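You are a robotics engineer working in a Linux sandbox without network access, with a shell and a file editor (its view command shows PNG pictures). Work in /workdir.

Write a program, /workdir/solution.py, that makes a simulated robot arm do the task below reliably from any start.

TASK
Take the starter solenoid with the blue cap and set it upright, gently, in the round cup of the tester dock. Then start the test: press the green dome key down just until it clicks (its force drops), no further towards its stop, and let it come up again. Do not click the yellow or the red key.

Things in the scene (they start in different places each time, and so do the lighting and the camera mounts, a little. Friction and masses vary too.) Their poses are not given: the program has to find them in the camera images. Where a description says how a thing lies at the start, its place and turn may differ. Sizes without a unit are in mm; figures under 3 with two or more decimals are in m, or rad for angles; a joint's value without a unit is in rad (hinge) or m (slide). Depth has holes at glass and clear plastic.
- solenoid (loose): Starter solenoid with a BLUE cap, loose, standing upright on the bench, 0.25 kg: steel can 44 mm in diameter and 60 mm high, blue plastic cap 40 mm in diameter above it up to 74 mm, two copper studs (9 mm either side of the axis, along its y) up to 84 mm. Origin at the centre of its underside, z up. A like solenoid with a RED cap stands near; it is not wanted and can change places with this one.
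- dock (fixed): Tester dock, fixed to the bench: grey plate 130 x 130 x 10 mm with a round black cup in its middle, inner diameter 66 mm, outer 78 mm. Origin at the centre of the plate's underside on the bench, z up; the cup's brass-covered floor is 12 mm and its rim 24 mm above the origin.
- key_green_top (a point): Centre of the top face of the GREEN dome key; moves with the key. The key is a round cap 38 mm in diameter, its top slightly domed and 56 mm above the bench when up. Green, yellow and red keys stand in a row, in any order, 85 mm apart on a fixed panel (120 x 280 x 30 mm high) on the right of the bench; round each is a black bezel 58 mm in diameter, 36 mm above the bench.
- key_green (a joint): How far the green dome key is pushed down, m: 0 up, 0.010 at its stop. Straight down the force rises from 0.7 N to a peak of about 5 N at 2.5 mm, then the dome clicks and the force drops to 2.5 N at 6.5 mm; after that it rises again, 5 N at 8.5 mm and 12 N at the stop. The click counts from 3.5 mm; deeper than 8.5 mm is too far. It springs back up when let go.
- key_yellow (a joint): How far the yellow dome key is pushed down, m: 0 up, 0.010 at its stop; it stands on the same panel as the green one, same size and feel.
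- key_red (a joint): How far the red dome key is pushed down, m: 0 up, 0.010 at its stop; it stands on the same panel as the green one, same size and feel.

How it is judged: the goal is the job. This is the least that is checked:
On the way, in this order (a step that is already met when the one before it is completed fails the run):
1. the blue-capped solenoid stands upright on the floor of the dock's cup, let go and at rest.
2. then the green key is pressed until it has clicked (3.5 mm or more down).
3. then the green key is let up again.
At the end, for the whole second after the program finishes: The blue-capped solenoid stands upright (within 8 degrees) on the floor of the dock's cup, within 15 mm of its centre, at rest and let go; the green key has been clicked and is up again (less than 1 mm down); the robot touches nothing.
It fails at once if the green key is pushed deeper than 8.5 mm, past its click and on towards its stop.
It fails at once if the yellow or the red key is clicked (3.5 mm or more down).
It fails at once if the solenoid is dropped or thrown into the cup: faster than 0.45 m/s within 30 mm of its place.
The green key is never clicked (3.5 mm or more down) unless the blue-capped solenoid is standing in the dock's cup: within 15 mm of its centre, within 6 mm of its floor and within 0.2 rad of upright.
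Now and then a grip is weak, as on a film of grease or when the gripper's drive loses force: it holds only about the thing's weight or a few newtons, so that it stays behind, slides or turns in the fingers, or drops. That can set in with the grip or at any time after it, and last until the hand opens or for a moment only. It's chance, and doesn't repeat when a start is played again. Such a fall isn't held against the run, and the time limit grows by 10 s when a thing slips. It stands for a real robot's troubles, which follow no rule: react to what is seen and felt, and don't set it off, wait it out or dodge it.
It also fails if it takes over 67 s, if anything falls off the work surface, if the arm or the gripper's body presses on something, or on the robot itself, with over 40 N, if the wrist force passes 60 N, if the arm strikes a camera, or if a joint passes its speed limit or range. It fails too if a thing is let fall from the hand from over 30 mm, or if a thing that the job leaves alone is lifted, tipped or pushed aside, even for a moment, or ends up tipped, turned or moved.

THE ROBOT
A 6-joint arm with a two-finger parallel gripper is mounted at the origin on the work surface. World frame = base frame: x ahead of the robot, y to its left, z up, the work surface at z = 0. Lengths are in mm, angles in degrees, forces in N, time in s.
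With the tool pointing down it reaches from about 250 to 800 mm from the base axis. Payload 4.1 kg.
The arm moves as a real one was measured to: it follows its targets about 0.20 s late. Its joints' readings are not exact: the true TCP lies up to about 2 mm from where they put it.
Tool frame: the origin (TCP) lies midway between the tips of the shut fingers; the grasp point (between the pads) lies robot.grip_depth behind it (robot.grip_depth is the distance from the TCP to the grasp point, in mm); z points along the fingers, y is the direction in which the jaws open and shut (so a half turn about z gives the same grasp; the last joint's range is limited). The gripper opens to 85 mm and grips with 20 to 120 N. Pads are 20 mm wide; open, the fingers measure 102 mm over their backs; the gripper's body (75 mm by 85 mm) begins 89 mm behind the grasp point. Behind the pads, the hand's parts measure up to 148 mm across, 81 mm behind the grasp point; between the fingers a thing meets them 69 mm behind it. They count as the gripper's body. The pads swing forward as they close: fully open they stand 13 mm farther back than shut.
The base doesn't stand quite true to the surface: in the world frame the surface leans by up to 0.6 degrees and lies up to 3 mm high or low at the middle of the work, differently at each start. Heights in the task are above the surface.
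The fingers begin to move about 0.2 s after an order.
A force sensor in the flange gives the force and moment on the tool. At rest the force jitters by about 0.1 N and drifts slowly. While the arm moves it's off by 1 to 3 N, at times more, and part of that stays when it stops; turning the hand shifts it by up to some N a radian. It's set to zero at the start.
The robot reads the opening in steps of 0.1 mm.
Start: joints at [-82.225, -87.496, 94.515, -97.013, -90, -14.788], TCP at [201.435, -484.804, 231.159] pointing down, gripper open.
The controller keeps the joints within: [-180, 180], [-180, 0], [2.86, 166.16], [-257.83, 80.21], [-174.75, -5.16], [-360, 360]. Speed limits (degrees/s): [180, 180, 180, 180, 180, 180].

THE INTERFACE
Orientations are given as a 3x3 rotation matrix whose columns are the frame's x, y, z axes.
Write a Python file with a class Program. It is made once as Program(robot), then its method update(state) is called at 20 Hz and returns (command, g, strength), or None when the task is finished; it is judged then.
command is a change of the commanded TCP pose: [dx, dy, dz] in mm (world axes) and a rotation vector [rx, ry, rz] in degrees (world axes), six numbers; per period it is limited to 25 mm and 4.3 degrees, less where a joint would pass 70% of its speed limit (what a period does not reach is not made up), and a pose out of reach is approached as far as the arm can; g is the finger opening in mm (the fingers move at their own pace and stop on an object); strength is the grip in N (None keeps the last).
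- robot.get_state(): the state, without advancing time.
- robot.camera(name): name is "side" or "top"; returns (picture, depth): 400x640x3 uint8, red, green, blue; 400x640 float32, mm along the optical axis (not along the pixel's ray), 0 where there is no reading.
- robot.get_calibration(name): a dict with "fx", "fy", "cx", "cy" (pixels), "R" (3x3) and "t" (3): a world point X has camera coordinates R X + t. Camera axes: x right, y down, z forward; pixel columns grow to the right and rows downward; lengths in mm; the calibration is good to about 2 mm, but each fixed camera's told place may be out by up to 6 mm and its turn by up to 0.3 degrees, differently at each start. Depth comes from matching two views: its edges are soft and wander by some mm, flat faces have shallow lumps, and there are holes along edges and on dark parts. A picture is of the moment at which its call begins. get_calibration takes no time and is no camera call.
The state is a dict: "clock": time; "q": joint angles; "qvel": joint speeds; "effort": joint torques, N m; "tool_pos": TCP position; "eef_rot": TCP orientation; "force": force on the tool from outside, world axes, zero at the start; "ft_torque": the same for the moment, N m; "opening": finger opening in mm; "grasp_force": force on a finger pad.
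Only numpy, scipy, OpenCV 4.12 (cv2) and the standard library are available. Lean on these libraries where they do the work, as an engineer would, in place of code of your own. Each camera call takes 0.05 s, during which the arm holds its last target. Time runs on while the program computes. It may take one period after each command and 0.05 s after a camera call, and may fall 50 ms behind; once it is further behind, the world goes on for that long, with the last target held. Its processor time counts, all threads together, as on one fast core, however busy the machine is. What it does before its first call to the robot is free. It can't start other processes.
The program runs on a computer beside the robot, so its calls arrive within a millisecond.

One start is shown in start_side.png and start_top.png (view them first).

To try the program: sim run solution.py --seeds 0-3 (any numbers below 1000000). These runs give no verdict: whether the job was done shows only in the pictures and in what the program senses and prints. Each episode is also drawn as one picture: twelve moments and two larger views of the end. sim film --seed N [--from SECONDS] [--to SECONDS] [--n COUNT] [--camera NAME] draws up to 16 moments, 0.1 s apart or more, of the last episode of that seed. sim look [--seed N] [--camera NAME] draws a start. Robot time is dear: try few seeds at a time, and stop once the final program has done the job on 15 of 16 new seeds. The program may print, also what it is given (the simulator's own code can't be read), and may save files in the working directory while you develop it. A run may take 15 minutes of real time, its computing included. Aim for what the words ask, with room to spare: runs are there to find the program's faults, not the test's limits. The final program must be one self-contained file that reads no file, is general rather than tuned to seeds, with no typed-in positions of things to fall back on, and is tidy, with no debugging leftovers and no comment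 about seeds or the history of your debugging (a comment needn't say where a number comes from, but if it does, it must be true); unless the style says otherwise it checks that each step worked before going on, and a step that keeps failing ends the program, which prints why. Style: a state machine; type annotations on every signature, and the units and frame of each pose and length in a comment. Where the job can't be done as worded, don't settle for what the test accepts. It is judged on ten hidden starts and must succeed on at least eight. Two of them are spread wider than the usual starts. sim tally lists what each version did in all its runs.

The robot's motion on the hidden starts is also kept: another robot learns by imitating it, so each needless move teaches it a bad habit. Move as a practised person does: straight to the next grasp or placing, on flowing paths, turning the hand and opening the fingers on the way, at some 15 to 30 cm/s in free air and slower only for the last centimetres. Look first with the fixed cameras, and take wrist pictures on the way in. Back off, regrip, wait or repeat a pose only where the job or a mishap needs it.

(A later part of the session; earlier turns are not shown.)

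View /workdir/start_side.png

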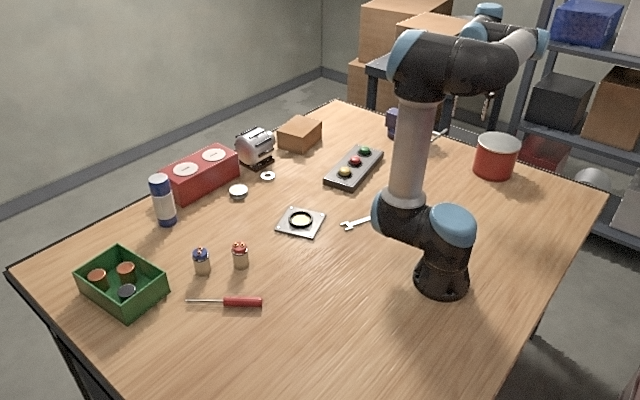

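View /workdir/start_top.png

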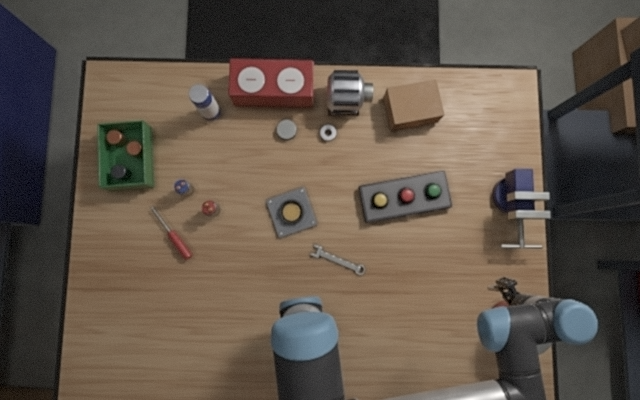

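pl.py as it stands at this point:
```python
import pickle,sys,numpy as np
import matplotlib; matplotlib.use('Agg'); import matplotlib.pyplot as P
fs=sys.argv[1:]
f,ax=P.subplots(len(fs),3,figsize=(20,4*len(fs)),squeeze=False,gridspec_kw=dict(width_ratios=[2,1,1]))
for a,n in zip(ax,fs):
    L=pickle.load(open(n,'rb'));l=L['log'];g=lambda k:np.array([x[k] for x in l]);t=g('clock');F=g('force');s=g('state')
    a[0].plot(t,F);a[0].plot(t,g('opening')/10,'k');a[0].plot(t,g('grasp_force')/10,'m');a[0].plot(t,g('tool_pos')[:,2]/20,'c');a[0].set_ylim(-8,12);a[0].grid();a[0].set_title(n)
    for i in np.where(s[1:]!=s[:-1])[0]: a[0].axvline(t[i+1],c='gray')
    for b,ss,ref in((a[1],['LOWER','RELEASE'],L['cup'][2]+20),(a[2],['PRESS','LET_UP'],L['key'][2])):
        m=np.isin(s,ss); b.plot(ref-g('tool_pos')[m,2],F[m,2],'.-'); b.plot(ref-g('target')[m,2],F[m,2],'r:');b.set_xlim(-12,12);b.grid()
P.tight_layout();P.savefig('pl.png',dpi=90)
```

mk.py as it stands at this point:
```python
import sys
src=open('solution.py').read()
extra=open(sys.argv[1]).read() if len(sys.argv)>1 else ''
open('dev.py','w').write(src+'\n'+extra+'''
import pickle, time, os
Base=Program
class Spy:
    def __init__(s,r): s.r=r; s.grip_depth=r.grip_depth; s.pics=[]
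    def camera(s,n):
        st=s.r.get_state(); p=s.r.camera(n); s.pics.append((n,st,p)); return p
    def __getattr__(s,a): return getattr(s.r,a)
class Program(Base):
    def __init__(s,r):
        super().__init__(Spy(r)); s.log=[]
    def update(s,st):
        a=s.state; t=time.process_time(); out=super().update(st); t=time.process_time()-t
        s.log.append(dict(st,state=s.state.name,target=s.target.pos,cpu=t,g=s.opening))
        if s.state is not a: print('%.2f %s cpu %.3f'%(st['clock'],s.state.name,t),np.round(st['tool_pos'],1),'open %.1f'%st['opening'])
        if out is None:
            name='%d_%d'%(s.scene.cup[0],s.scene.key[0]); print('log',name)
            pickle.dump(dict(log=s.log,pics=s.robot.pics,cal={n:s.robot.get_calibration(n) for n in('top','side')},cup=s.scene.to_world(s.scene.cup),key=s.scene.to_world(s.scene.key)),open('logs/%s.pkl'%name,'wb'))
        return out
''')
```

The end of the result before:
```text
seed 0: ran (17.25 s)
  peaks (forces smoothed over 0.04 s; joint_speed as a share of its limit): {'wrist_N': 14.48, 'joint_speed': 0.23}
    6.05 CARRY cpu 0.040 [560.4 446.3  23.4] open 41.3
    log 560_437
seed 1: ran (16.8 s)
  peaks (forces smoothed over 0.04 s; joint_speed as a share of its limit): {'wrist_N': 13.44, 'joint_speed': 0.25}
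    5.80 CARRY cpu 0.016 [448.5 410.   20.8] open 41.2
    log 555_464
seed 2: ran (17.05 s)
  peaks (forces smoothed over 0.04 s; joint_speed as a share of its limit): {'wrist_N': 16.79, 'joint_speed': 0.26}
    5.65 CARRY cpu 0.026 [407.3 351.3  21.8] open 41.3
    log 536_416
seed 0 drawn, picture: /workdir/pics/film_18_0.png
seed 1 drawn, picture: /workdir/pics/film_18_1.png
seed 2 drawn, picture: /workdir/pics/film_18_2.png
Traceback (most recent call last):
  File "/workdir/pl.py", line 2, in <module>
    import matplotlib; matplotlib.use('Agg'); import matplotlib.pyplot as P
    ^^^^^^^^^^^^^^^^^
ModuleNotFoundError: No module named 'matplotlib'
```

```bash
cd /workdir; cat > pl.py <<'E'
import pickle,sys,numpy as np,cv2
def ax(w,xl,yl,series,title='',vl=()):
    h=300; im=np.full((h,w,3),255,np.uint8)
    X=lambda x:(np.asarray(x)-xl[0])/(xl[1]-xl[0])*w; Y=lambda y:h-(np.asarray(y)-yl[0])/(yl[1]-yl[0])*h
    for x in range(int(xl[0]),int(xl[1])+1,2): cv2.line(im,(int(X(x)),0),(int(X(x)),h),(225,)*3); cv2.putText(im,str(x),(int(X(x)),h-3),0,.35,(0,0,0))
    for y in range(int(yl[0]),int(yl[1])+1,2): cv2.line(im,(0,int(Y(y))),(w,int(Y(y))),(225,)*3); cv2.putText(im,str(y),(0,int(Y(y))),0,.35,(0,0,0))
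    for x in vl: cv2.line(im,(int(X(x)),0),(int(X(x)),h),(120,)*3)
    for x,y,c in series: cv2.polylines(im,[np.c_[X(x),Y(y)].clip(-1e4,1e4).astype(np.int32)],False,c,1,cv2.LINE_AA)
    cv2.putText(im,title,(30,12),0,.45,(0,0,0)); return im
rows=[]
for n in sys.argv[1:]:
    L=pickle.load(open(n,'rb'));l=L['log'];g=lambda k:np.array([x[k] for x in l]);t=g('clock');F=g('force');s=g('state')
    r=[ax(1000,(0,t[-1]),(-8,12),[(t,F[:,0],(0,160,0)),(t,F[:,1],(0,160,220)),(t,F[:,2],(255,0,0)),(t,g('opening')/10,(0,0,0)),(t,g('grasp_force')/10,(255,0,255)),(t,g('tool_pos')[:,2]/20,(200,200,0))],n,t[1:][s[1:]!=s[:-1]])]
    for ss,ref in((['LOWER','RELEASE'],L['cup'][2]+20),(['PRESS','LET_UP'],L['key'][2])):
        m=np.isin(s,ss); r.append(ax(450,(-12,12),(-8,12),[(ref-g('tool_pos')[m,2],F[m,2],(255,0,0)),(ref-g('target')[m,2],F[m,2],(150,150,255))],ss[0]))
    rows.append(np.hstack(r))
cv2.imwrite('pl.png',np.vstack(rows))
E
python3 pl.py logs/*; python3 - <<'E'
import pickle,numpy as np
np.set_printoptions(precision=2,suppress=True)
L=pickle.load(open('logs/560_437.pkl','rb'))
for x in L['log']:
    if x['state'] in('PRESS','LET_UP','GRIP') or 9.3<x['clock']<10.5: print('%.2f %s z %.2f tz %.2f'%(x['clock'],x['state'],x['tool_pos'][2],x['target'][2]),x['force'],'%.1f %.1f'%(x['opening'],x['grasp_force']))
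E
```

View /workdir/pl.png

```text
4.85 GRIP z 30.02 tz 22.70 [-5.33 -1.38 -0.63] 76.0 0.0
4.90 GRIP z 27.73 tz 22.70 [-5.41 -0.57 -0.5 ] 76.0 0.0
4.95 GRIP z 25.98 tz 22.70 [-5.41 -0.23 -0.86] 76.0 0.0
5.00 GRIP z 24.77 tz 22.70 [-5.92 -0.72 -0.52] 76.0 0.0
5.05 GRIP z 23.98 tz 22.70 [-5.76 -0.79 -0.08] 76.0 0.0
5.10 GRIP z 23.50 tz 22.70 [-5.79 -0.83 -0.43] 70.1 0.0
5.15 GRIP z 23.19 tz 22.70 [-6.08 -0.94 -0.36] 62.6 0.0
5.20 GRIP z 23.01 tz 22.70 [-6.13 -1.08 -0.25] 55.0 0.0
5.25 GRIP z 22.88 tz 22.70 [-8.82 -7.9   4.95] 47.6 2.8
5.30 GRIP z 23.30 tz 22.70 [-4.33 -0.36  2.83] 41.3 63.8
5.35 GRIP z 23.43 tz 22.70 [-5.56 -0.46  5.76] 41.3 63.8
5.40 GRIP z 23.45 tz 22.70 [-5.9  -0.63  4.97] 41.3 63.8
5.45 GRIP z 23.44 tz 22.70 [-5.85 -0.77  5.31] 41.3 63.8
5.50 GRIP z 23.44 tz 22.70 [-6.05 -0.92  4.94] 41.3 63.8
5.55 GRIP z 23.42 tz 22.70 [-5.8  -1.09  5.63] 41.3 63.8
5.60 GRIP z 23.44 tz 22.70 [-6.09 -1.3   5.13] 41.3 63.8
5.65 GRIP z 23.43 tz 22.70 [-6.09 -0.8   5.52] 41.3 63.8
5.70 GRIP z 23.42 tz 22.70 [-6.18 -0.7   5.29] 41.3 63.8
5.75 GRIP z 23.44 tz 22.70 [-5.87 -0.96  5.14] 41.3 63.8
5.80 GRIP z 23.42 tz 22.70 [-6.   -0.84  5.18] 41.3 63.8
5.95 GRIP z 23.42 tz 22.70 [-5.81 -1.    5.27] 41.3 63.8
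6.00 GRIP z 23.43 tz 22.70 [-5.58 -0.95  5.51] 41.3 63.8
9.35 LOWER z 40.58 tz 34.52 [-4.37 -0.55 -3.74] 41.3 62.9
9.40 LOWER z 38.78 tz 33.82 [-5.62 -0.79 -3.58] 41.3 62.9
9.45 LOWER z 37.38 tz 33.12 [-5.8  -0.71 -3.41] 41.3 62.9
9.50 LOWER z 36.26 tz 32.42 [-5.42 -0.76 -3.86] 41.3 62.9
9.55 LOWER z 35.29 tz 31.72 [-5.42 -0.87 -3.39] 41.3 62.9
9.60 LOWER z 34.43 tz 31.02 [-5.45 -1.19 -2.73] 41.3 62.9
9.65 LOWER z 33.64 tz 30.32 [-5.71 -1.66 -2.79] 41.3 62.9
9.70 RELEASE z 32.97 tz 32.97 [-7.53 -1.43  6.96] 41.3 64.0
9.75 RELEASE z 32.86 tz 32.97 [-9.44 -1.38 14.75] 41.3 64.6
9.80 RELEASE z 32.87 tz 32.97 [-9.   -0.86 14.02] 41.3 64.6
9.85 RELEASE z 32.91 tz 32.97 [-5.99 -1.25  8.11] 41.3 64.1
9.90 RELEASE z 32.96 tz 32.97 [-4.32 -1.35  3.48] 41.3 63.6
9.95 RELEASE z 32.69 tz 32.97 [-5.7  -1.41  0.53] 47.2 0.0
10.00 RELEASE z 32.73 tz 32.97 [-5.58 -1.73  0.45] 54.7 0.0
10.05 RELEASE z 32.81 tz 32.97 [-5.92 -1.52  0.33] 62.2 0.0
10.10 RELEASE z 32.86 tz 32.97 [-5.8  -1.5   0.73] 69.7 0.0
10.15 RELEASE z 32.92 tz 32.97 [-5.53 -1.26  0.43] 75.5 0.0
10.20 RELEASE z 32.93 tz 32.97 [-5.62 -1.48  0.39] 76.0 0.0
10.25 RELEASE z 32.94 tz 32.97 [-5.81 -1.38  0.67] 76.0 0.0
10.30 RELEASE z 32.95 tz 32.97 [-5.52 -1.54  0.5 ] 76.0 0.0
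10.35 RELEASE z 32.97 tz 32.97 [-5.5  -1.46  0.31] 76.0 0.0
10.40 RELEASE z 32.96 tz 32.97 [-5.59 -1.34  0.35] 76.0 0.0
10.45 RELEASE z 32.98 tz 32.97 [-5.54 -1.28  0.25] 76.0 0.0
12.80 PRESS z 68.36 tz 61.29 [-5.    0.02 -0.37] 0.0 0.0
12.85 PRESS z 66.18 tz 61.29 [-5.65 -0.81  0.2 ] 0.0 0.0
13.00 PRESS z 62.55 tz 61.29 [-5.04 -1.12  0.1 ] 0.0 0.0
13.05 PRESS z 62.08 tz 61.29 [-5.05 -1.12  0.18] 0.0 0.0
13.10 PRESS z 61.78 tz 61.29 [-4.97 -0.63 -0.08] 0.0 0.0
13.15 PRESS z 61.58 tz 61.29 [-4.81 -0.91  0.23] 0.0 0.0
13.20 PRESS z 61.49 tz 61.29 [-5.08 -0.72  0.55] 0.0 0.0
13.25 PRESS z 61.42 tz 61.29 [-5.28 -0.93  0.42] 0.0 0.0
13.30 PRESS z 61.37 tz 60.99 [-5.35 -1.29 -0.22] 0.0 0.0
13.35 PRESS z 61.34 tz 60.69 [-5.39 -1.06  0.48] 0.0 0.0
13.40 PRESS z 61.32 tz 60.39 [-5.67 -0.97  0.36] 0.0 0.0
13.45 PRESS z 61.19 tz 60.09 [-5.9  -0.66  0.56] 0.0 0.0
13.50 PRESS z 61.03 tz 59.79 [-5.69 -0.73  0.32] 0.0 0.0
13.55 PRESS z 60.83 tz 59.49 [-5.73 -0.56  0.24] 0.0 0.0
13.60 PRESS z 60.58 tz 59.19 [-5.71 -0.98  0.33] 0.0 0.0
13.65 PRESS z 60.32 tz 58.89 [-5.69 -0.97 -0.1 ] 0.0 0.0
13.70 PRESS z 60.03 tz 58.59 [-5.38 -1.1   0.05] 0.0 0.0
13.75 PRESS z 59.76 tz 58.29 [-5.39 -0.96  0.06] 0.0 0.0
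13.80 PRESS z 59.46 tz 57.99 [-5.38 -1.04  0.23] 0.0 0.0
13.85 PRESS z 59.17 tz 57.69 [-5.38 -0.71  0.33] 0.0 0.0
13.90 PRESS z 58.86 tz 57.39 [-5.78 -0.44  0.53] 0.0 0.0
13.95 PRESS z 58.56 tz 57.09 [-6.33 -0.38  0.37] 0.0 0.0
14.00 PRESS z 58.27 tz 56.79 [-5.61 -0.16  0.46] 0.0 0.0
14.05 PRESS z 57.97 tz 56.49 [-6.03 -0.03  0.19] 0.0 0.0
14.10 PRESS z 57.68 tz 56.19 [-6.03 -0.2   0.71] 0.0 0.0
14.15 PRESS z 57.36 tz 55.89 [-5.93  0.11  0.21] 0.0 0.0
14.20 PRESS z 57.10 tz 55.59 [-5.64 -0.36  0.22] 0.0 0.0
14.25 PRESS z 56.78 tz 55.29 [-5.89 -0.35  0.54] 0.0 0.0
14.30 PRESS z 56.48 tz 54.99 [-6.1   0.02  1.38] 0.0 0.5
14.35 PRESS z 56.22 tz 54.69 [-6.37  0.04  2.16] 0.0 0.9
14.40 PRESS z 55.96 tz 54.39 [-6.36 -0.04  2.61] 0.0 1.2
14.45 PRESS z 55.67 tz 54.09 [-7.04  0.22  3.34] 0.0 1.5
14.50 PRESS z 55.40 tz 53.79 [-7.05  0.82  3.96] 0.0 1.8
14.55 PRESS z 55.12 tz 53.49 [-7.52  0.6   4.16] 0.0 1.9
14.60 PRESS z 54.84 tz 53.19 [-7.32  0.93  4.38] 0.0 2.1
14.65 PRESS z 54.55 tz 52.89 [-7.48  0.69  4.09] 0.0 2.2
14.70 PRESS z 54.25 tz 52.59 [-7.35  0.85  4.38] 0.0 2.2
14.75 PRESS z 53.94 tz 52.29 [-7.73  0.84  4.26] 0.0 2.2
14.80 PRESS z 53.65 tz 51.99 [-7.5   0.89  4.22] 0.0 2.2
14.85 PRESS z 53.37 tz 51.69 [-8.07  1.39  6.35] 0.0 3.2
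14.90 PRESS z 53.14 tz 51.39 [-8.94  2.13  8.38] 0.0 4.2
14.95 LET_UP z 52.92 tz 52.58 [-9.6   3.08 10.03] 0.0 5.2
15.00 LET_UP z 52.70 tz 54.81 [-10.48   3.75  11.94] 0.0 6.1
15.05 LET_UP z 52.59 tz 59.04 [-10.04   3.48  11.92] 0.0 5.9
15.10 LET_UP z 52.77 tz 63.96 [-8.53  2.6   7.37] 0.0 3.7
15.15 LET_UP z 53.58 tz 68.89 [-7.84  0.51  3.22] 0.0 2.1
15.20 LET_UP z 55.44 tz 73.83 [-6.34 -0.47  2.81] 0.0 1.5
15.25 LET_UP z 58.18 tz 78.75 [-5.26 -0.49 -0.85] 0.0 0.0
15.30 LET_UP z 61.71 tz 82.98 [-5.34 -1.18 -1.06] 0.0 0.0
15.35 LET_UP z 65.74 tz 85.20 [-5.42 -1.15 -1.45] 0.0 0.0
15.40 LET_UP z 70.09 tz 86.39 [-5.71 -0.75 -0.64] 0.0 0.0
15.45 LET_UP z 74.33 tz 86.39 [-5.2   0.14 -0.03] 0.0 0.0
15.50 LET_UP z 78.01 tz 86.39 [-5.56 -1.16  0.11] 0.0 0.0
15.55 LET_UP z 80.89 tz 86.39 [-5.66 -1.66 -0.83] 0.0 0.0
15.60 LET_UP z 82.90 tz 86.39 [-5.   -1.37 -0.07] 0.0 0.0
15.65 LET_UP z 84.21 tz 86.39 [-4.23 -0.97 -0.79] 0.0 0.0
15.70 LET_UP z 85.05 tz 86.39 [-4.72 -0.11 -0.22] 0.0 0.0
15.75 LET_UP z 85.57 tz 86.39 [-4.37 -0.48 -0.72] 0.0 0.0
15.80 LET_UP z 85.88 tz 86.39 [-4.98 -0.07 -0.97] 0.0 0.0
15.85 LET_UP z 86.10 tz 86.39 [-5.33 -0.14 -0.54] 0.0 0.0
15.90 LET_UP z 86.20 tz 86.39 [-5.17 -0.2  -0.86] 0.0 0.0
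```

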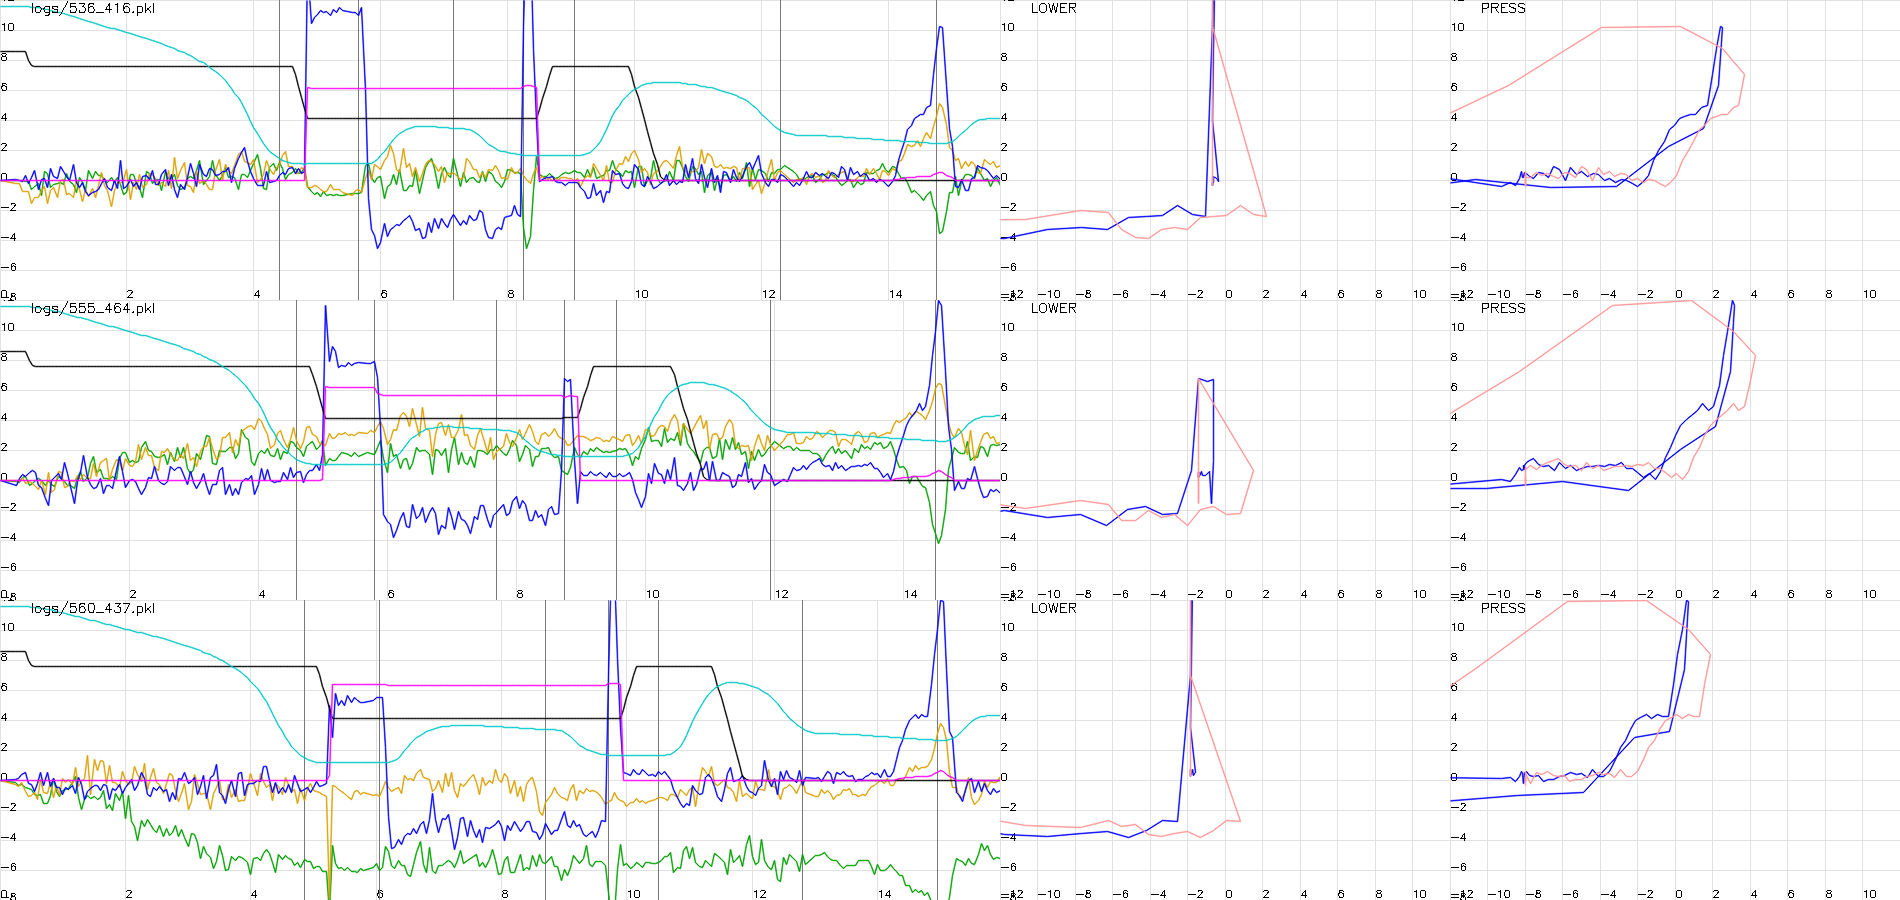

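```bash
cd /workdir; python3 - <<'E'
import pickle,numpy as np,cv2,glob
np.set_printoptions(precision=2,suppress=True,linewidth=200)
rows=[]
for f in sorted(glob.glob('logs/*')):
  L=pickle.load(open(f,'rb')); l=[x for x in L['log'] if x['state'] in('PRESS','LET_UP')]
  F0=np.mean([x['force'] for x in l[15:25]],0);T0=np.mean([x['ft_torque'] for x in l[15:25]],0);print(f,L['key'])
  for x in l[24:48]: print('%.2f'%x['clock'],x['tool_pos'],x['force']-F0,(x['ft_torque']-T0)*1000,x['grasp_force'].__round__(2),x['eef_rot'][:2,2]*1000)
  c=L['cal']['side'];r=[]
  for n,st,(im,dep) in L['pics'][4:]:
    if n!='side': continue
    q=c['R']@st['tool_pos']+c['t'];u=int(q[0]/q[2]*c['fx']+c['cx']);v=int(q[1]/q[2]*c['fy']+c['cy'])
    r.append(cv2.resize(im[v-50:v+25,u-40:u+40,::-1],None,fx=6,fy=6,interpolation=cv2.INTER_CUBIC))
  rows.append(np.hstack(r))
cv2.imwrite('z.png',np.vstack(rows))
E
sim film --seed 1 --from 13.5 --to 15 --n 6 --camera side
```

View /workdir/z.png

```text
logs/536_416.pkl [ 416.53 -362.52   51.03]
13.60 [ 416.52 -362.52   55.4 ] [-0.09 -0.02 -0.03] [-20.49 -10.     2.27] 0.0 [0.01 0.04]
13.65 [ 416.52 -362.53   55.11] [ 0.66  0.53 -0.07] [-13.66  12.48 -11.15] 0.0 [ 0.   -0.03]
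13.70 [ 416.53 -362.53   54.81] [ 0.62  0.12 -0.5 ] [7.84 7.38 0.06] 0.0 [ 0.03 -0.01]
13.75 [ 416.51 -362.53   54.49] [ 0.6   0.56 -0.35] [-10.11   0.53   8.32] 0.0 [0.01 0.  ]
13.80 [ 416.53 -362.52   54.21] [ 0.78  0.23 -0.66] [ 0.17 -2.25  7.28] 0.0 [ 0.03 -0.  ]
13.85 [ 416.52 -362.53   53.89] [ 0.83 -0.2  -0.43] [-1.4   2.16 12.36] 0.0 [-0.   -0.01]
13.90 [ 416.52 -362.52   53.6 ] [ 1.24  0.4  -0.52] [ 11.5   -3.65 -19.51] 0.0 [0.01 0.  ]
13.95 [ 416.51 -362.53   53.31] [ 0.84  0.33 -0.7 ] [ 1.51 -4.04 11.16] 0.0 [ 0.01 -0.02]
14.00 [ 416.51 -362.53   53.  ] [ 0.65  0.09 -0.91] [ 21.27 -14.54  -4.39] 0.0 [0.01 0.  ]
14.05 [ 416.52 -362.52   52.7 ] [ 1.05  0.55 -0.54] [ 24.28 -28.4   -3.35] 0.0 [ 0.03 -0.  ]
14.10 [ 416.53 -362.52   52.42] [ 0.97  0.39 -0.17] [29.83  0.23  5.62] 0.22 [ 0.04 -0.  ]
14.15 [ 416.53 -362.56   52.15] [0.59 1.   0.82] [164.92 114.82  -1.69] 0.66 [ 0.04 -0.09]
14.20 [ 416.54 -362.55   51.88] [0.26 1.09 1.53] [254.1  206.35   4.57] 1.02 [ 0.09 -0.09]
14.25 [ 416.53 -362.54   51.61] [0.31 1.56 2.09] [328.59 263.73  12.92] 1.33 [ 0.07 -0.13]
14.30 [ 416.55 -362.53   51.34] [-0.04  2.15  2.89] [381.5  331.97  11.78] 1.59 [ 0.12 -0.14]
14.35 [ 416.52 -362.55   51.06] [-0.7   2.03  3.2 ] [444.17 382.6    7.59] 1.81 [ 0.05 -0.19]
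14.40 [ 416.53 -362.54   50.77] [-0.57  2.1   3.63] [490.5  413.83 -13.73] 1.98 [ 0.07 -0.16]
14.45 [ 416.53 -362.54   50.5 ] [-0.72  2.41  3.79] [541.05 476.45   8.29] 2.1 [ 0.1 -0.2]
14.50 [ 416.53 -362.52   50.2 ] [-0.96  1.99  3.92] [568.78 470.64  12.03] 2.18 [ 0.09 -0.18]
14.55 [ 416.52 -362.54   49.91] [-1.18  2.56  3.89] [576.52 509.03   2.34] 2.22 [ 0.07 -0.19]
14.60 [ 416.52 -362.54   49.61] [-0.85  2.91  4.38] [588.64 537.51  18.79] 2.23 [ 0.08 -0.21]
14.65 [ 416.52 -362.52   49.31] [-0.63  2.52  4.51] [592.87 527.11   5.37] 2.25 [ 0.06 -0.17]
14.70 [ 416.51 -362.54   49.03] [-1.53  3.31  6.56] [854.17 755.09  -0.31] 3.41 [ 0.05 -0.2 ]
14.75 [ 416.51 -362.55   48.82] [-1.95  3.99  8.29] [1093.28  954.04    2.  ] 4.35 [ 0.08 -0.31]
logs/555_464.pkl [ 464.09 -194.29   54.85]
13.25 [ 464.1  -194.3    59.23] [0.23 0.2  0.  ] [-18.03  -6.7    3.26] 0.0 [ 0.01 -0.03]
13.30 [ 464.09 -194.3    58.93] [-0.01  0.4   0.11] [-10.64 -12.28 -21.38] 0.0 [ 0.02 -0.02]
13.35 [ 464.09 -194.29   58.62] [0.48 0.2  0.07] [-5.83 -6.1  15.49] 0.0 [-0.03  0.  ]
13.40 [ 464.09 -194.28   58.33] [ 0.26 -0.31  0.14] [ -4.8  -14.22   2.6 ] 0.0 [0.02 0.01]
13.45 [ 464.09 -194.28   58.02] [ 0.38 -0.25  0.13] [-14.56   2.2   12.66] 0.0 [-0.01  0.  ]
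13.50 [ 464.08 -194.29   57.72] [0.17 0.24 0.29] [-10.31  -5.58   2.76] 0.0 [-0.02  0.03]
13.55 [ 464.1  -194.29   57.43] [ 0.62  0.34 -0.1 ] [-17.6   -8.32  10.64] 0.0 [ 0.02 -0.  ]
13.60 [ 464.09 -194.3    57.12] [ 0.48  0.01 -0.09] [18.35  0.92 15.83] 0.0 [-0.    0.01]
13.65 [ 464.1  -194.28   56.82] [ 0.66  0.15 -0.39] [-7.76  3.79 -0.26] 0.0 [-0.    0.01]
13.70 [ 464.08 -194.29   56.51] [ 0.24  0.17 -0.72] [ 7.89 14.78 -8.93] 0.0 [-0.02  0.03]
13.75 [ 464.09 -194.29   56.23] [ 0.39  0.34 -0.41] [ 0.96 23.32  5.64] 0.0 [ 0.02 -0.  ]
13.80 [ 464.09 -194.28   55.91] [ 0.69  0.29 -0.85] [10.3  18.08 11.72] 0.0 [-0.    0.03]
13.85 [ 464.09 -194.3    55.62] [ 0.15  0.79 -0.3 ] [ 59.77 109.67   5.77] 0.42 [0.01 0.02]
13.90 [ 464.09 -194.29   55.35] [-0.51  1.13  0.61] [135.24 224.29  10.21] 0.82 [ 0.02 -0.02]
13.95 [ 464.1  -194.3    55.09] [-1.06  1.03  1.31] [208.77 366.87   9.09] 1.18 [ 0.03 -0.09]
14.00 [ 464.08 -194.28   54.79] [-0.97  1.17  2.13] [255.6  447.25  21.4 ] 1.47 [-0.02 -0.07]
14.05 [ 464.08 -194.29   54.53] [-1.24  1.34  2.76] [289.4  524.01   1.96] 1.72 [ 0.01 -0.09]
14.10 [ 464.07 -194.3    54.24] [-2.07  1.63  3.17] [307.19 603.65  -3.6 ] 1.91 [ 0.01 -0.12]
14.15 [ 464.07 -194.29   53.95] [-1.63  1.4   3.44] [328.5  662.37  -0.03] 2.06 [ 0.01 -0.12]
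14.20 [ 464.06 -194.3    53.67] [-1.63  1.73  3.77] [351.88 709.94  24.61] 2.16 [-0.01 -0.15]
14.25 [ 464.06 -194.31   53.37] [-1.95  1.57  4.25] [367.68 735.19  -7.59] 2.22 [-0.01 -0.15]
14.30 [ 464.07 -194.31   53.09] [-2.27  1.46  3.8 ] [370.52 771.45  12.04] 2.24 [ 0.01 -0.18]
14.35 [ 464.05 -194.31   52.78] [-2.38  1.23  4.01] [364.58 758.63   4.86] 2.22 [-0.01 -0.18]
14.40 [ 464.04 -194.31   52.48] [-3.35  1.78  5.45] [456.12 961.42  -2.53] 3.04 [-0.07 -0.17]
logs/560_437.pkl [ 437.51 -294.21   53.29]
14.10 [ 437.53 -294.22   57.68] [-0.33  0.4   0.43] [ 7.33 -7.19  1.31] 0.0 [ 0.06 -0.03]
14.15 [ 437.5  -294.22   57.36] [-0.23  0.71 -0.07] [10.44  5.49  5.15] 0.0 [-0.03  0.  ]
14.20 [ 437.53 -294.23   57.1 ] [ 0.06  0.24 -0.06] [  3.05 -10.52  -1.62] 0.0 [ 0.06 -0.05]
14.25 [ 437.53 -294.23   56.78] [-0.19  0.25  0.26] [13.4   4.29 -0.14] 0.0 [ 0.06 -0.02]
14.30 [ 437.53 -294.21   56.48] [-0.4   0.62  1.1 ] [110.43  85.96  -4.52] 0.52 [ 0.03 -0.02]
14.35 [ 437.53 -294.22   56.22] [-0.67  0.64  1.88] [197.98 185.97  29.75] 0.91 [ 0.06 -0.06]
14.40 [ 437.52 -294.23   55.96] [-0.66  0.56  2.33] [285.93 267.96   2.35] 1.25 [ 0.08 -0.1 ]
14.45 [ 437.53 -294.21   55.67] [-1.34  0.82  3.05] [342.81 354.98   6.85] 1.53 [ 0.07 -0.09]
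14.50 [ 437.52 -294.23   55.4 ] [-1.35  1.42  3.68] [403.33 422.24   6.45] 1.76 [ 0.08 -0.13]
14.55 [ 437.53 -294.23   55.12] [-1.82  1.19  3.88] [439.59 474.37   4.51] 1.94 [ 0.1  -0.16]
14.60 [ 437.53 -294.21   54.84] [-1.62  1.53  4.09] [472.11 525.55   8.04] 2.08 [ 0.09 -0.13]
14.65 [ 437.52 -294.22   54.55] [-1.78  1.28  3.81] [511.66 532.15   8.35] 2.17 [ 0.07 -0.18]
14.70 [ 437.52 -294.22   54.25] [-1.65  1.45  4.1 ] [536.55 557.83  19.55] 2.22 [ 0.07 -0.15]
14.75 [ 437.51 -294.2    53.94] [-2.03  1.44  3.98] [544.81 582.25  -2.86] 2.23 [ 0.04 -0.11]
14.80 [ 437.51 -294.2    53.65] [-1.8   1.49  3.94] [547.03 580.99  -6.54] 2.21 [ 0.06 -0.13]
14.85 [ 437.51 -294.22   53.37] [-2.37  1.99  6.07] [738.62 761.06  -0.02] 3.21 [ 0.07 -0.18]
14.90 [ 437.53 -294.22   53.14] [-3.24  2.73  8.1 ] [ 964.1  1011.83    1.32] 4.21 [ 0.13 -0.24]
14.95 [ 437.54 -294.23   52.92] [-3.9   3.68  9.74] [1169.49 1234.98  -10.47] 5.17 [ 0.15 -0.32]
15.00 [ 437.53 -294.24   52.7 ] [-4.78  4.35 11.65] [1360.42 1461.68   -4.64] 6.1 [ 0.17 -0.42]
15.05 [ 437.52 -294.24   52.59] [-4.34  4.08 11.64] [1314.19 1400.46   -8.81] 5.93 [ 0.18 -0.43]
15.10 [ 437.49 -294.18   52.77] [-2.83  3.2   7.09] [900.43 937.85  11.  ] 3.7 [ 0.06 -0.24]
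15.15 [ 437.47 -294.15   53.58] [-2.14  1.11  2.94] [378.29 403.14  11.71] 2.06 [-0.03 -0.03]
15.20 [ 437.49 -294.18   55.44] [-0.64  0.13  2.53] [229.3  227.64 -10.76] 1.53 [-0.07  0.02]
15.25 [ 437.48 -294.18   58.18] [ 0.44  0.11 -1.13] [-14.26   2.81  -4.71] 0.0 [-0.17  0.19]
picture: /workdir/pics/part_0_1.png
```

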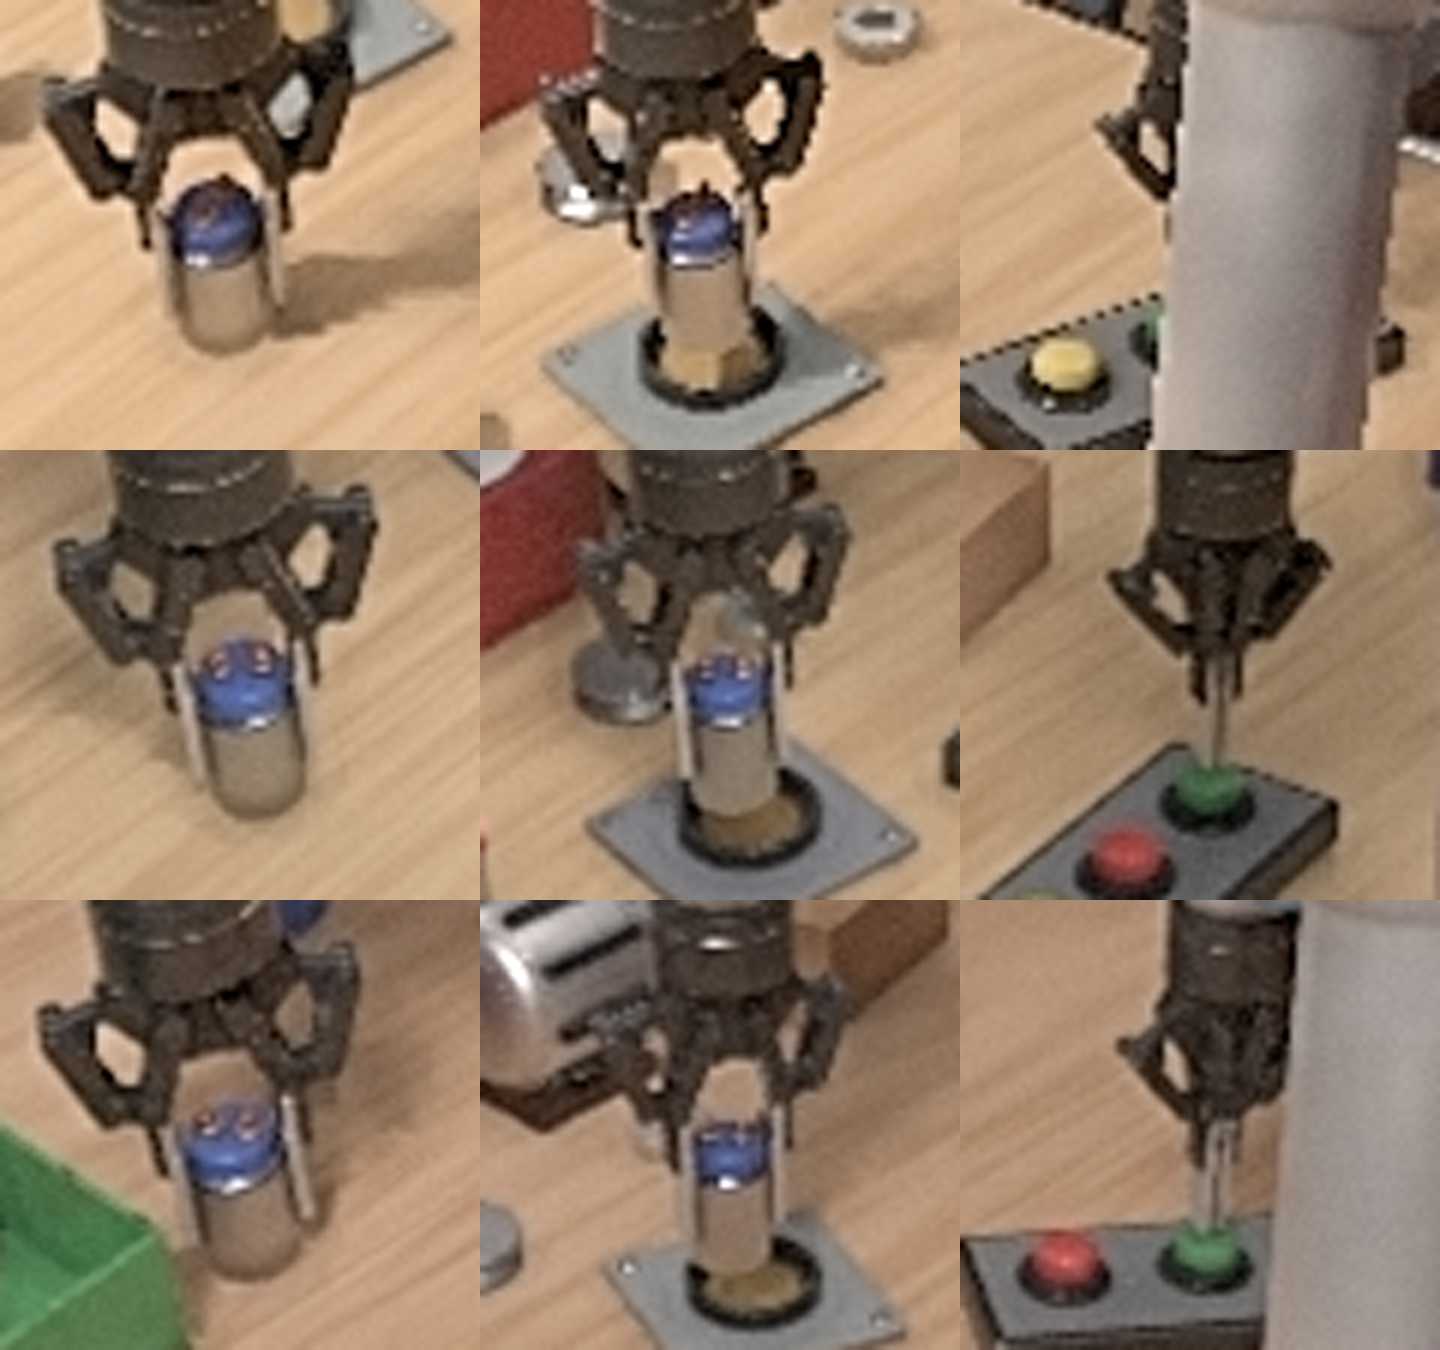

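```bash
cd /workdir; cat > x_probe.py <<'E'
P0=Program
class Program(P0):
    V=[(0,0,100,0),(0,10,20,0),(14,0,20,0),(-14,0,20,0),(0,0,20,14)]
    def press(s):
        if not hasattr(s,'gen'): s.gen=s.run()
        return next(s.gen)
    def run(s):
        home=s.target
        for dx,dy,st,op in s.V:
            s.strength=st; s.opening=op
            s.plan=straight_path(s.target,Pose(home.pos+home.rot@[dx,dy,0],home.rot)).timed(50) if dx or dy or op else deque()
            for _ in range(30): yield State.PRESS
            z=s.now['force'].copy(); t0=s.now['ft_torque'].copy(); rec=[]; z0=None
            while s.now['force'][2]-z[2]<8 and (z0 is None or z0-s.hand.pos[2]<6) and home.pos[2]-s.target.pos[2]<20:
                if z0 is None and s.now['force'][2]-z[2]>1.5: z0=s.hand.pos[2]
                if z0 is not None: rec.append('%.1f:%.1f/%.1f/%.2f'%(s.hand.pos[2],s.now['force'][2]-z[2],np.hypot(*(s.now['force']-z)[:2]),s.now['grasp_force']))
                s.plan.append(Pose(s.target.pos-0.3*UP,home.rot)); yield State.PRESS
            print((dx,dy,st,op),' '.join(rec))
            s.plan=straight_path(s.target,Pose(np.append(s.target.pos[:2],home.pos[2]),home.rot)).timed(50)
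            while s.plan: yield State.PRESS
        yield State.LET_UP
E
python3 mk.py x_probe.py; sim run dev.py --seeds 1
```

```text
seed 1: ran (33.65 s)
  peaks (forces smoothed over 0.04 s; joint_speed as a share of its limit): {'wrist_N': 13.61, 'joint_speed': 0.25}
  printed:
    0.00 REACH cpu 0.224 [ 201.4 -484.8  231.2] open 85.3
    4.60 GRIP cpu 0.000 [448.  409.7  27.5] open 76.0
    5.80 CARRY cpu 0.029 [448.5 410.   20.9] open 41.2
    7.70 LOWER cpu 0.000 [549.1 145.6  66.9] open 41.2
    8.65 RELEASE cpu 0.000 [554.9 129.6  32.3] open 41.2
    9.50 TO_KEY cpu 0.002 [554.9 129.6  32.3] open 76.0
    11.90 PRESS cpu 0.000 [ 464.3 -193.7   69.9] open 0.0
    (0, 0, 100, 0) 55.1:1.8/2.0/1.18 54.8:2.4/1.8/1.47 54.5:2.8/2.9/1.72 54.3:3.6/2.3/1.91 54.0:3.6/2.7/2.06 53.7:3.6/2.5/2.16 53.4:3.3/2.9/2.22 53.1:3.4/3.5/2.24 52.8:3.8/2.7/2.22 52.5:5.3/3.5/3.04 52.2:7.6/4.4/4.11
    (0, 10, 20, 0) 55.4:1.8/0.4/0.85 55.1:3.0/0.1/1.19 54.8:3.7/0.8/1.48 54.5:3.6/0.8/1.72 54.3:4.3/1.2/1.91 54.0:4.3/1.3/2.06 53.7:4.6/1.6/2.16 53.4:4.7/1.9/2.21 53.1:5.3/1.9/2.24 52.8:5.6/1.7/2.22 52.5:6.1/2.2/2.93
    (14, 0, 20, 0) 55.4:2.0/1.4/0.74 55.1:2.8/1.6/1.10 54.8:3.3/1.8/1.41 54.6:3.9/2.4/1.66 54.2:4.1/1.9/1.86 54.0:4.9/2.4/2.02 53.7:5.4/2.8/2.13 53.4:5.3/3.1/2.20 53.1:5.0/3.7/2.23 52.8:5.3/3.5/2.22 52.5:6.4/3.8/2.73
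    (-14, 0, 20, 0) 54.8:2.1/0.8/1.01 54.5:3.3/1.1/1.35 54.2:3.6/1.5/1.64 54.0:3.8/1.8/1.89 53.7:4.8/2.1/2.08 53.4:5.0/2.1/2.24 53.1:5.2/2.2/2.34 52.8:4.7/2.4/2.40 52.5:4.7/2.2/2.42 52.2:5.2/2.7/2.41 51.9:6.1/2.8/3.18 51.7:7.9/3.8/4.16
    (0, 0, 20, 14) 55.6:1.9/1.7/0.72 55.4:3.0/2.2/1.09 55.1:3.6/2.4/1.39 54.8:3.8/2.6/1.65 54.5:4.8/2.9/1.86 54.3:4.4/3.3/2.02 54.0:4.9/3.6/2.13 53.7:5.3/3.1/2.20 53.4:5.4/3.2/2.24 53.1:5.1/3.1/2.23 52.8:5.8/3.3/2.61
    31.35 LET_UP cpu 0.000 [ 464.1 -194.3   56.9] open 14.0
    32.35 DONE cpu 0.000 [ 464.1 -194.3   62.9] open 14.0
    log 555_464
seed 1 drawn, picture: /workdir/pics/film_19_1.png
1 run
```

```bash
cd /workdir; cat > x_probe2.py <<'E'
P0=Program
class Program(P0):
    def look(s):
        s.scene=Scene(s.robot,s.hand); s.opening=0; s.strength=20; return State.PRESS
    def press(s):
        if not hasattr(s,'gen'): s.gen=s.run()
        return next(s.gen)
    def run(s):
        sc=s.scene; pic=sc.top.take(2); h=pic.points[...,2]
        keys=[c for c,_ in round_patches(sc.top,(h>47)&(h<68),54,19) if np.hypot(*(c-sc.key[:2]))<180]
        for k in sorted(keys,key=lambda k:k[1]):
            u=sc.top.homography(54)@[*k,1]; col=pic.colour[int(u[1]/u[2]),int(u[0]/u[2])]
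            home=Pose(sc.to_world(np.append(k,62.)),s.target.rot)
            s.plan=clear_path(sc,s.target,home,5*UP,10*UP,hand_outline(0,18.8),(20.,)).timed(250)
            while s.plan: yield State.PRESS
            for _ in range(10): yield State.PRESS
            z=s.now['force'].copy(); rec=[]; z0=None
            while z0 is None or s.target.pos[2]>z0-3.2:
                if z0 is None and s.now['grasp_force']>0.1: z0=s.hand.pos[2]+max(0,(s.now['grasp_force']-.35)/1.5)
                s.plan.append(Pose(s.target.pos-(0.2 if z0 is None else .1)*UP,home.rot)); yield State.PRESS
                if z0 is not None: rec.append((z0-s.hand.pos[2],s.now['grasp_force']))
            for _ in range(10):
                yield State.PRESS; rec.append((z0-s.hand.pos[2],s.now['grasp_force']))
            s.plan.extend(Pose(s.target.pos-.1*k*UP,home.rot) for k in (1,2))
            for _ in range(12):
                yield State.PRESS; rec.append((z0-s.hand.pos[2],s.now['grasp_force']))
            print(col.round(),' '.join('%.2f:%.2f'%r for r in rec[::2]))
        s.plan=straight_path(s.target,Pose(s.target.pos+30*UP,s.target.rot)).timed(100)
        yield State.LET_UP
E
python3 mk.py x_probe2.py; sim run dev.py --seeds 5
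```

View /workdir/pics/film_19_1.png

```text
seed 5: ran (20.0 s)
  peaks (forces smoothed over 0.04 s; joint_speed as a share of its limit): {'wrist_N': 6.44, 'joint_speed': 0.15}
  printed:
    0.00 PRESS cpu 0.191 [ 201.4 -484.8  231.2] open 85.3
    [160. 142.  85.] 0.19:0.65 0.52:1.06 0.74:1.33 0.95:1.54 1.14:1.70 1.35:1.83 1.51:1.95 1.71:2.04 1.91:2.11 2.10:2.16 2.30:2.20 2.49:2.22 2.69:2.22 2.86:2.21 2.95:2.20 2.96:2.19 2.99:2.19 3.00:2.19 3.03:2.25 3.09:2.48 3.13:2.58 3.13:2.62 3.13:2.63
    [ 78. 123.  86.] 0.16:0.51 0.48:0.94 0.73:1.23 0.91:1.45 1.13:1.62 1.29:1.77 1.49:1.89 1.70:2.00 1.89:2.08 2.07:2.14 2.28:2.19 2.48:2.21 2.65:2.22 2.85:2.21 2.98:2.20 3.03:2.19 3.05:2.19 3.06:2.19 3.06:2.19 3.13:2.38 3.20:2.54 3.22:2.61 3.21:2.63 3.23:2.64
    [146.  69.  68.] 0.23:0.69 0.55:1.11 0.80:1.38 1.01:1.58 1.20:1.74 1.37:1.87 1.58:1.98 1.76:2.06 1.98:2.13 2.16:2.18 2.37:2.21 2.57:2.22 2.78:2.22 2.93:2.20 2.99:2.20 3.04:2.29 3.06:2.32 3.04:2.33 3.08:2.46 3.14:2.69 3.18:2.79 3.21:2.83 3.21:2.85
    17.70 LET_UP cpu 0.000 [518.8  -4.2  51.4] open 0.0
    18.70 DONE cpu 0.000 [518.8  -4.3  81.1] open 0.0
    log 404_525
seed 5 drawn, picture: /workdir/pics/film_20_5.png
1 run
```

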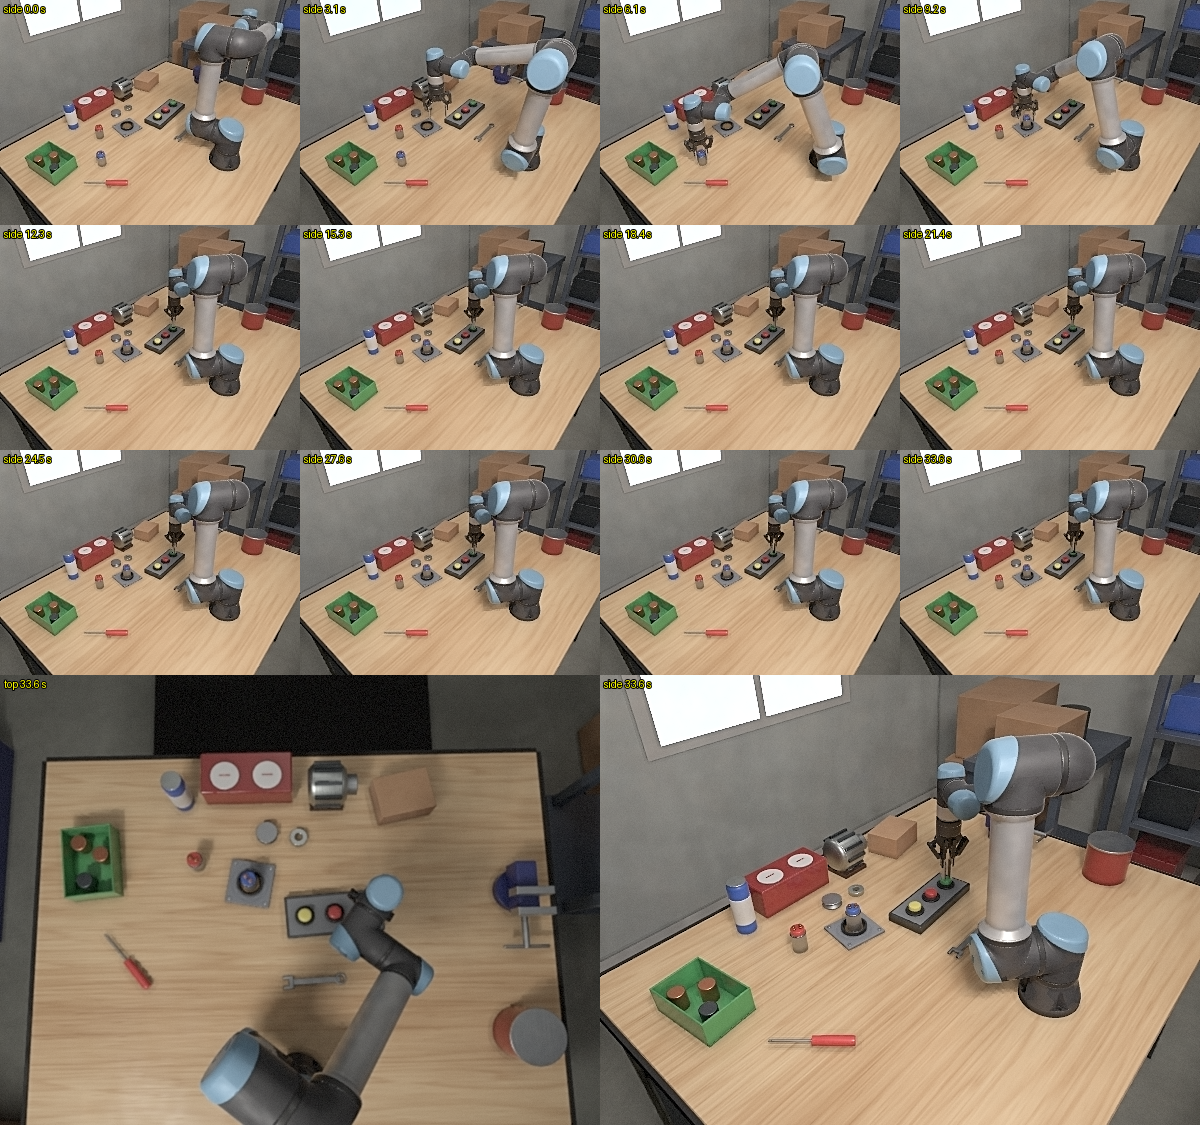

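```bash
cd /workdir; cat > x_probe3.py <<'E'
P0=Program
class Program(P0):
    def press(s):
        if not hasattr(s,'gen'): s.gen=s.run()
        return next(s.gen)
    def run(s):
        home=s.target; out=[]; z0=None
        for _ in range(8): yield State.PRESS
        F=s.now['force'][2]
        while z0 is None:
            if s.now['grasp_force']>0.1: z0=s.hand.pos[2]+max(0,(s.now['grasp_force']-.35)/1.5)
            else: s.plan.append(Pose(s.target.pos-.2*UP,home.rot))
            yield State.PRESS
        for d in (0.1,1.0,2.0,2.9,3.7,4.5,5.3,6.0):
            s.plan=straight_path(s.target,Pose(np.append(home.pos[:2],z0-d),home.rot)).timed(8)
            for _ in range(18): yield State.PRESS
            im=np.mean([s.robot.r.camera('side')[0] for _ in range(12)],0)
            out.append((z0-s.hand.pos[2],im)); print(d,'travel %.2f Fz %.1f pad %.2f'%(z0-s.hand.pos[2],s.now['force'][2]-F,s.now['grasp_force']))
        pickle.dump((out,s.scene.side.homography(54)@[*s.scene.key[:2],1]),open('keypics.pkl','wb'))
        s.plan=straight_path(s.target,Pose(s.target.pos+30*UP,s.target.rot)).timed(100)
        yield State.LET_UP
E
python3 mk.py x_probe3.py; sim run dev.py --seeds 1 | tail -15; python3 - <<'E'
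import pickle,numpy as np,cv2
out,u=pickle.load(open('keypics.pkl','rb'));u,v=int(u[0]/u[2]),int(u[1]/u[2])
T=[]
for d,im in out:
    c=im[v-12:v+12,u-12:u+12]; g=np.clip(c[...,1]-np.maximum(c[...,0],c[...,2]),0,None)
    # upper outline of the green cap, columns beside the fingers
    cols=[7,8,9,15,16,17]; e=[]
    for k in cols:
        p=g[:,k]; h=p.max()/2; i=np.argmax(p>h); e.append(i-1+(h-p[i-1])/(p[i]-p[i-1]))
    print('%.2f'%d,'edge %.3f'%np.mean(e),'centroid %.3f area %.0f'%((g.sum(1)*np.arange(24)).sum()/g.sum(),g.sum()))
    T.append(cv2.resize(c[...,::-1].astype(np.uint8),None,fx=10,fy=10,interpolation=cv2.INTER_CUBIC))
cv2.imwrite('z.png',np.hstack(T))
E
```

View /workdir/z.png

```text
    9.50 TO_KEY cpu 0.004 [554.9 129.6  32.3] open 76.0
    11.90 PRESS cpu 0.001 [ 464.3 -193.7   69.9] open 0.0
    0.1 travel 0.06 Fz 0.1 pad 0.43
    1.0 travel 0.89 Fz 2.5 pad 1.48
    2.0 travel 1.83 Fz 3.9 pad 2.09
    2.9 travel 2.73 Fz 4.3 pad 2.21
    3.7 travel 3.42 Fz 7.6 pad 3.71
    4.5 travel 4.06 Fz 12.0 pad 5.87
    5.3 travel 4.69 Fz 16.5 pad 8.06
    6.0 travel 5.22 Fz 20.4 pad 10.11
    25.80 LET_UP cpu 0.205 [ 464.1 -194.4   50.4] open 0.0
    26.80 DONE cpu 0.000 [ 464.1 -194.3   63.9] open 0.0
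    log 555_464
seed 1 drawn, picture: /workdir/pics/film_21_1.png
1 run
0.06 edge 11.777 centroid 14.868 area 1320
0.89 edge 11.654 centroid 14.764 area 1312
1.83 edge 11.763 centroid 14.903 area 1284
2.73 edge 12.031 centroid 15.075 area 1245
3.42 edge 12.028 centroid 15.074 area 1230
4.06 edge 12.062 centroid 15.040 area 1209
4.69 edge 12.193 centroid 15.139 area 1170
5.22 edge 12.244 centroid 15.191 area 1175
```

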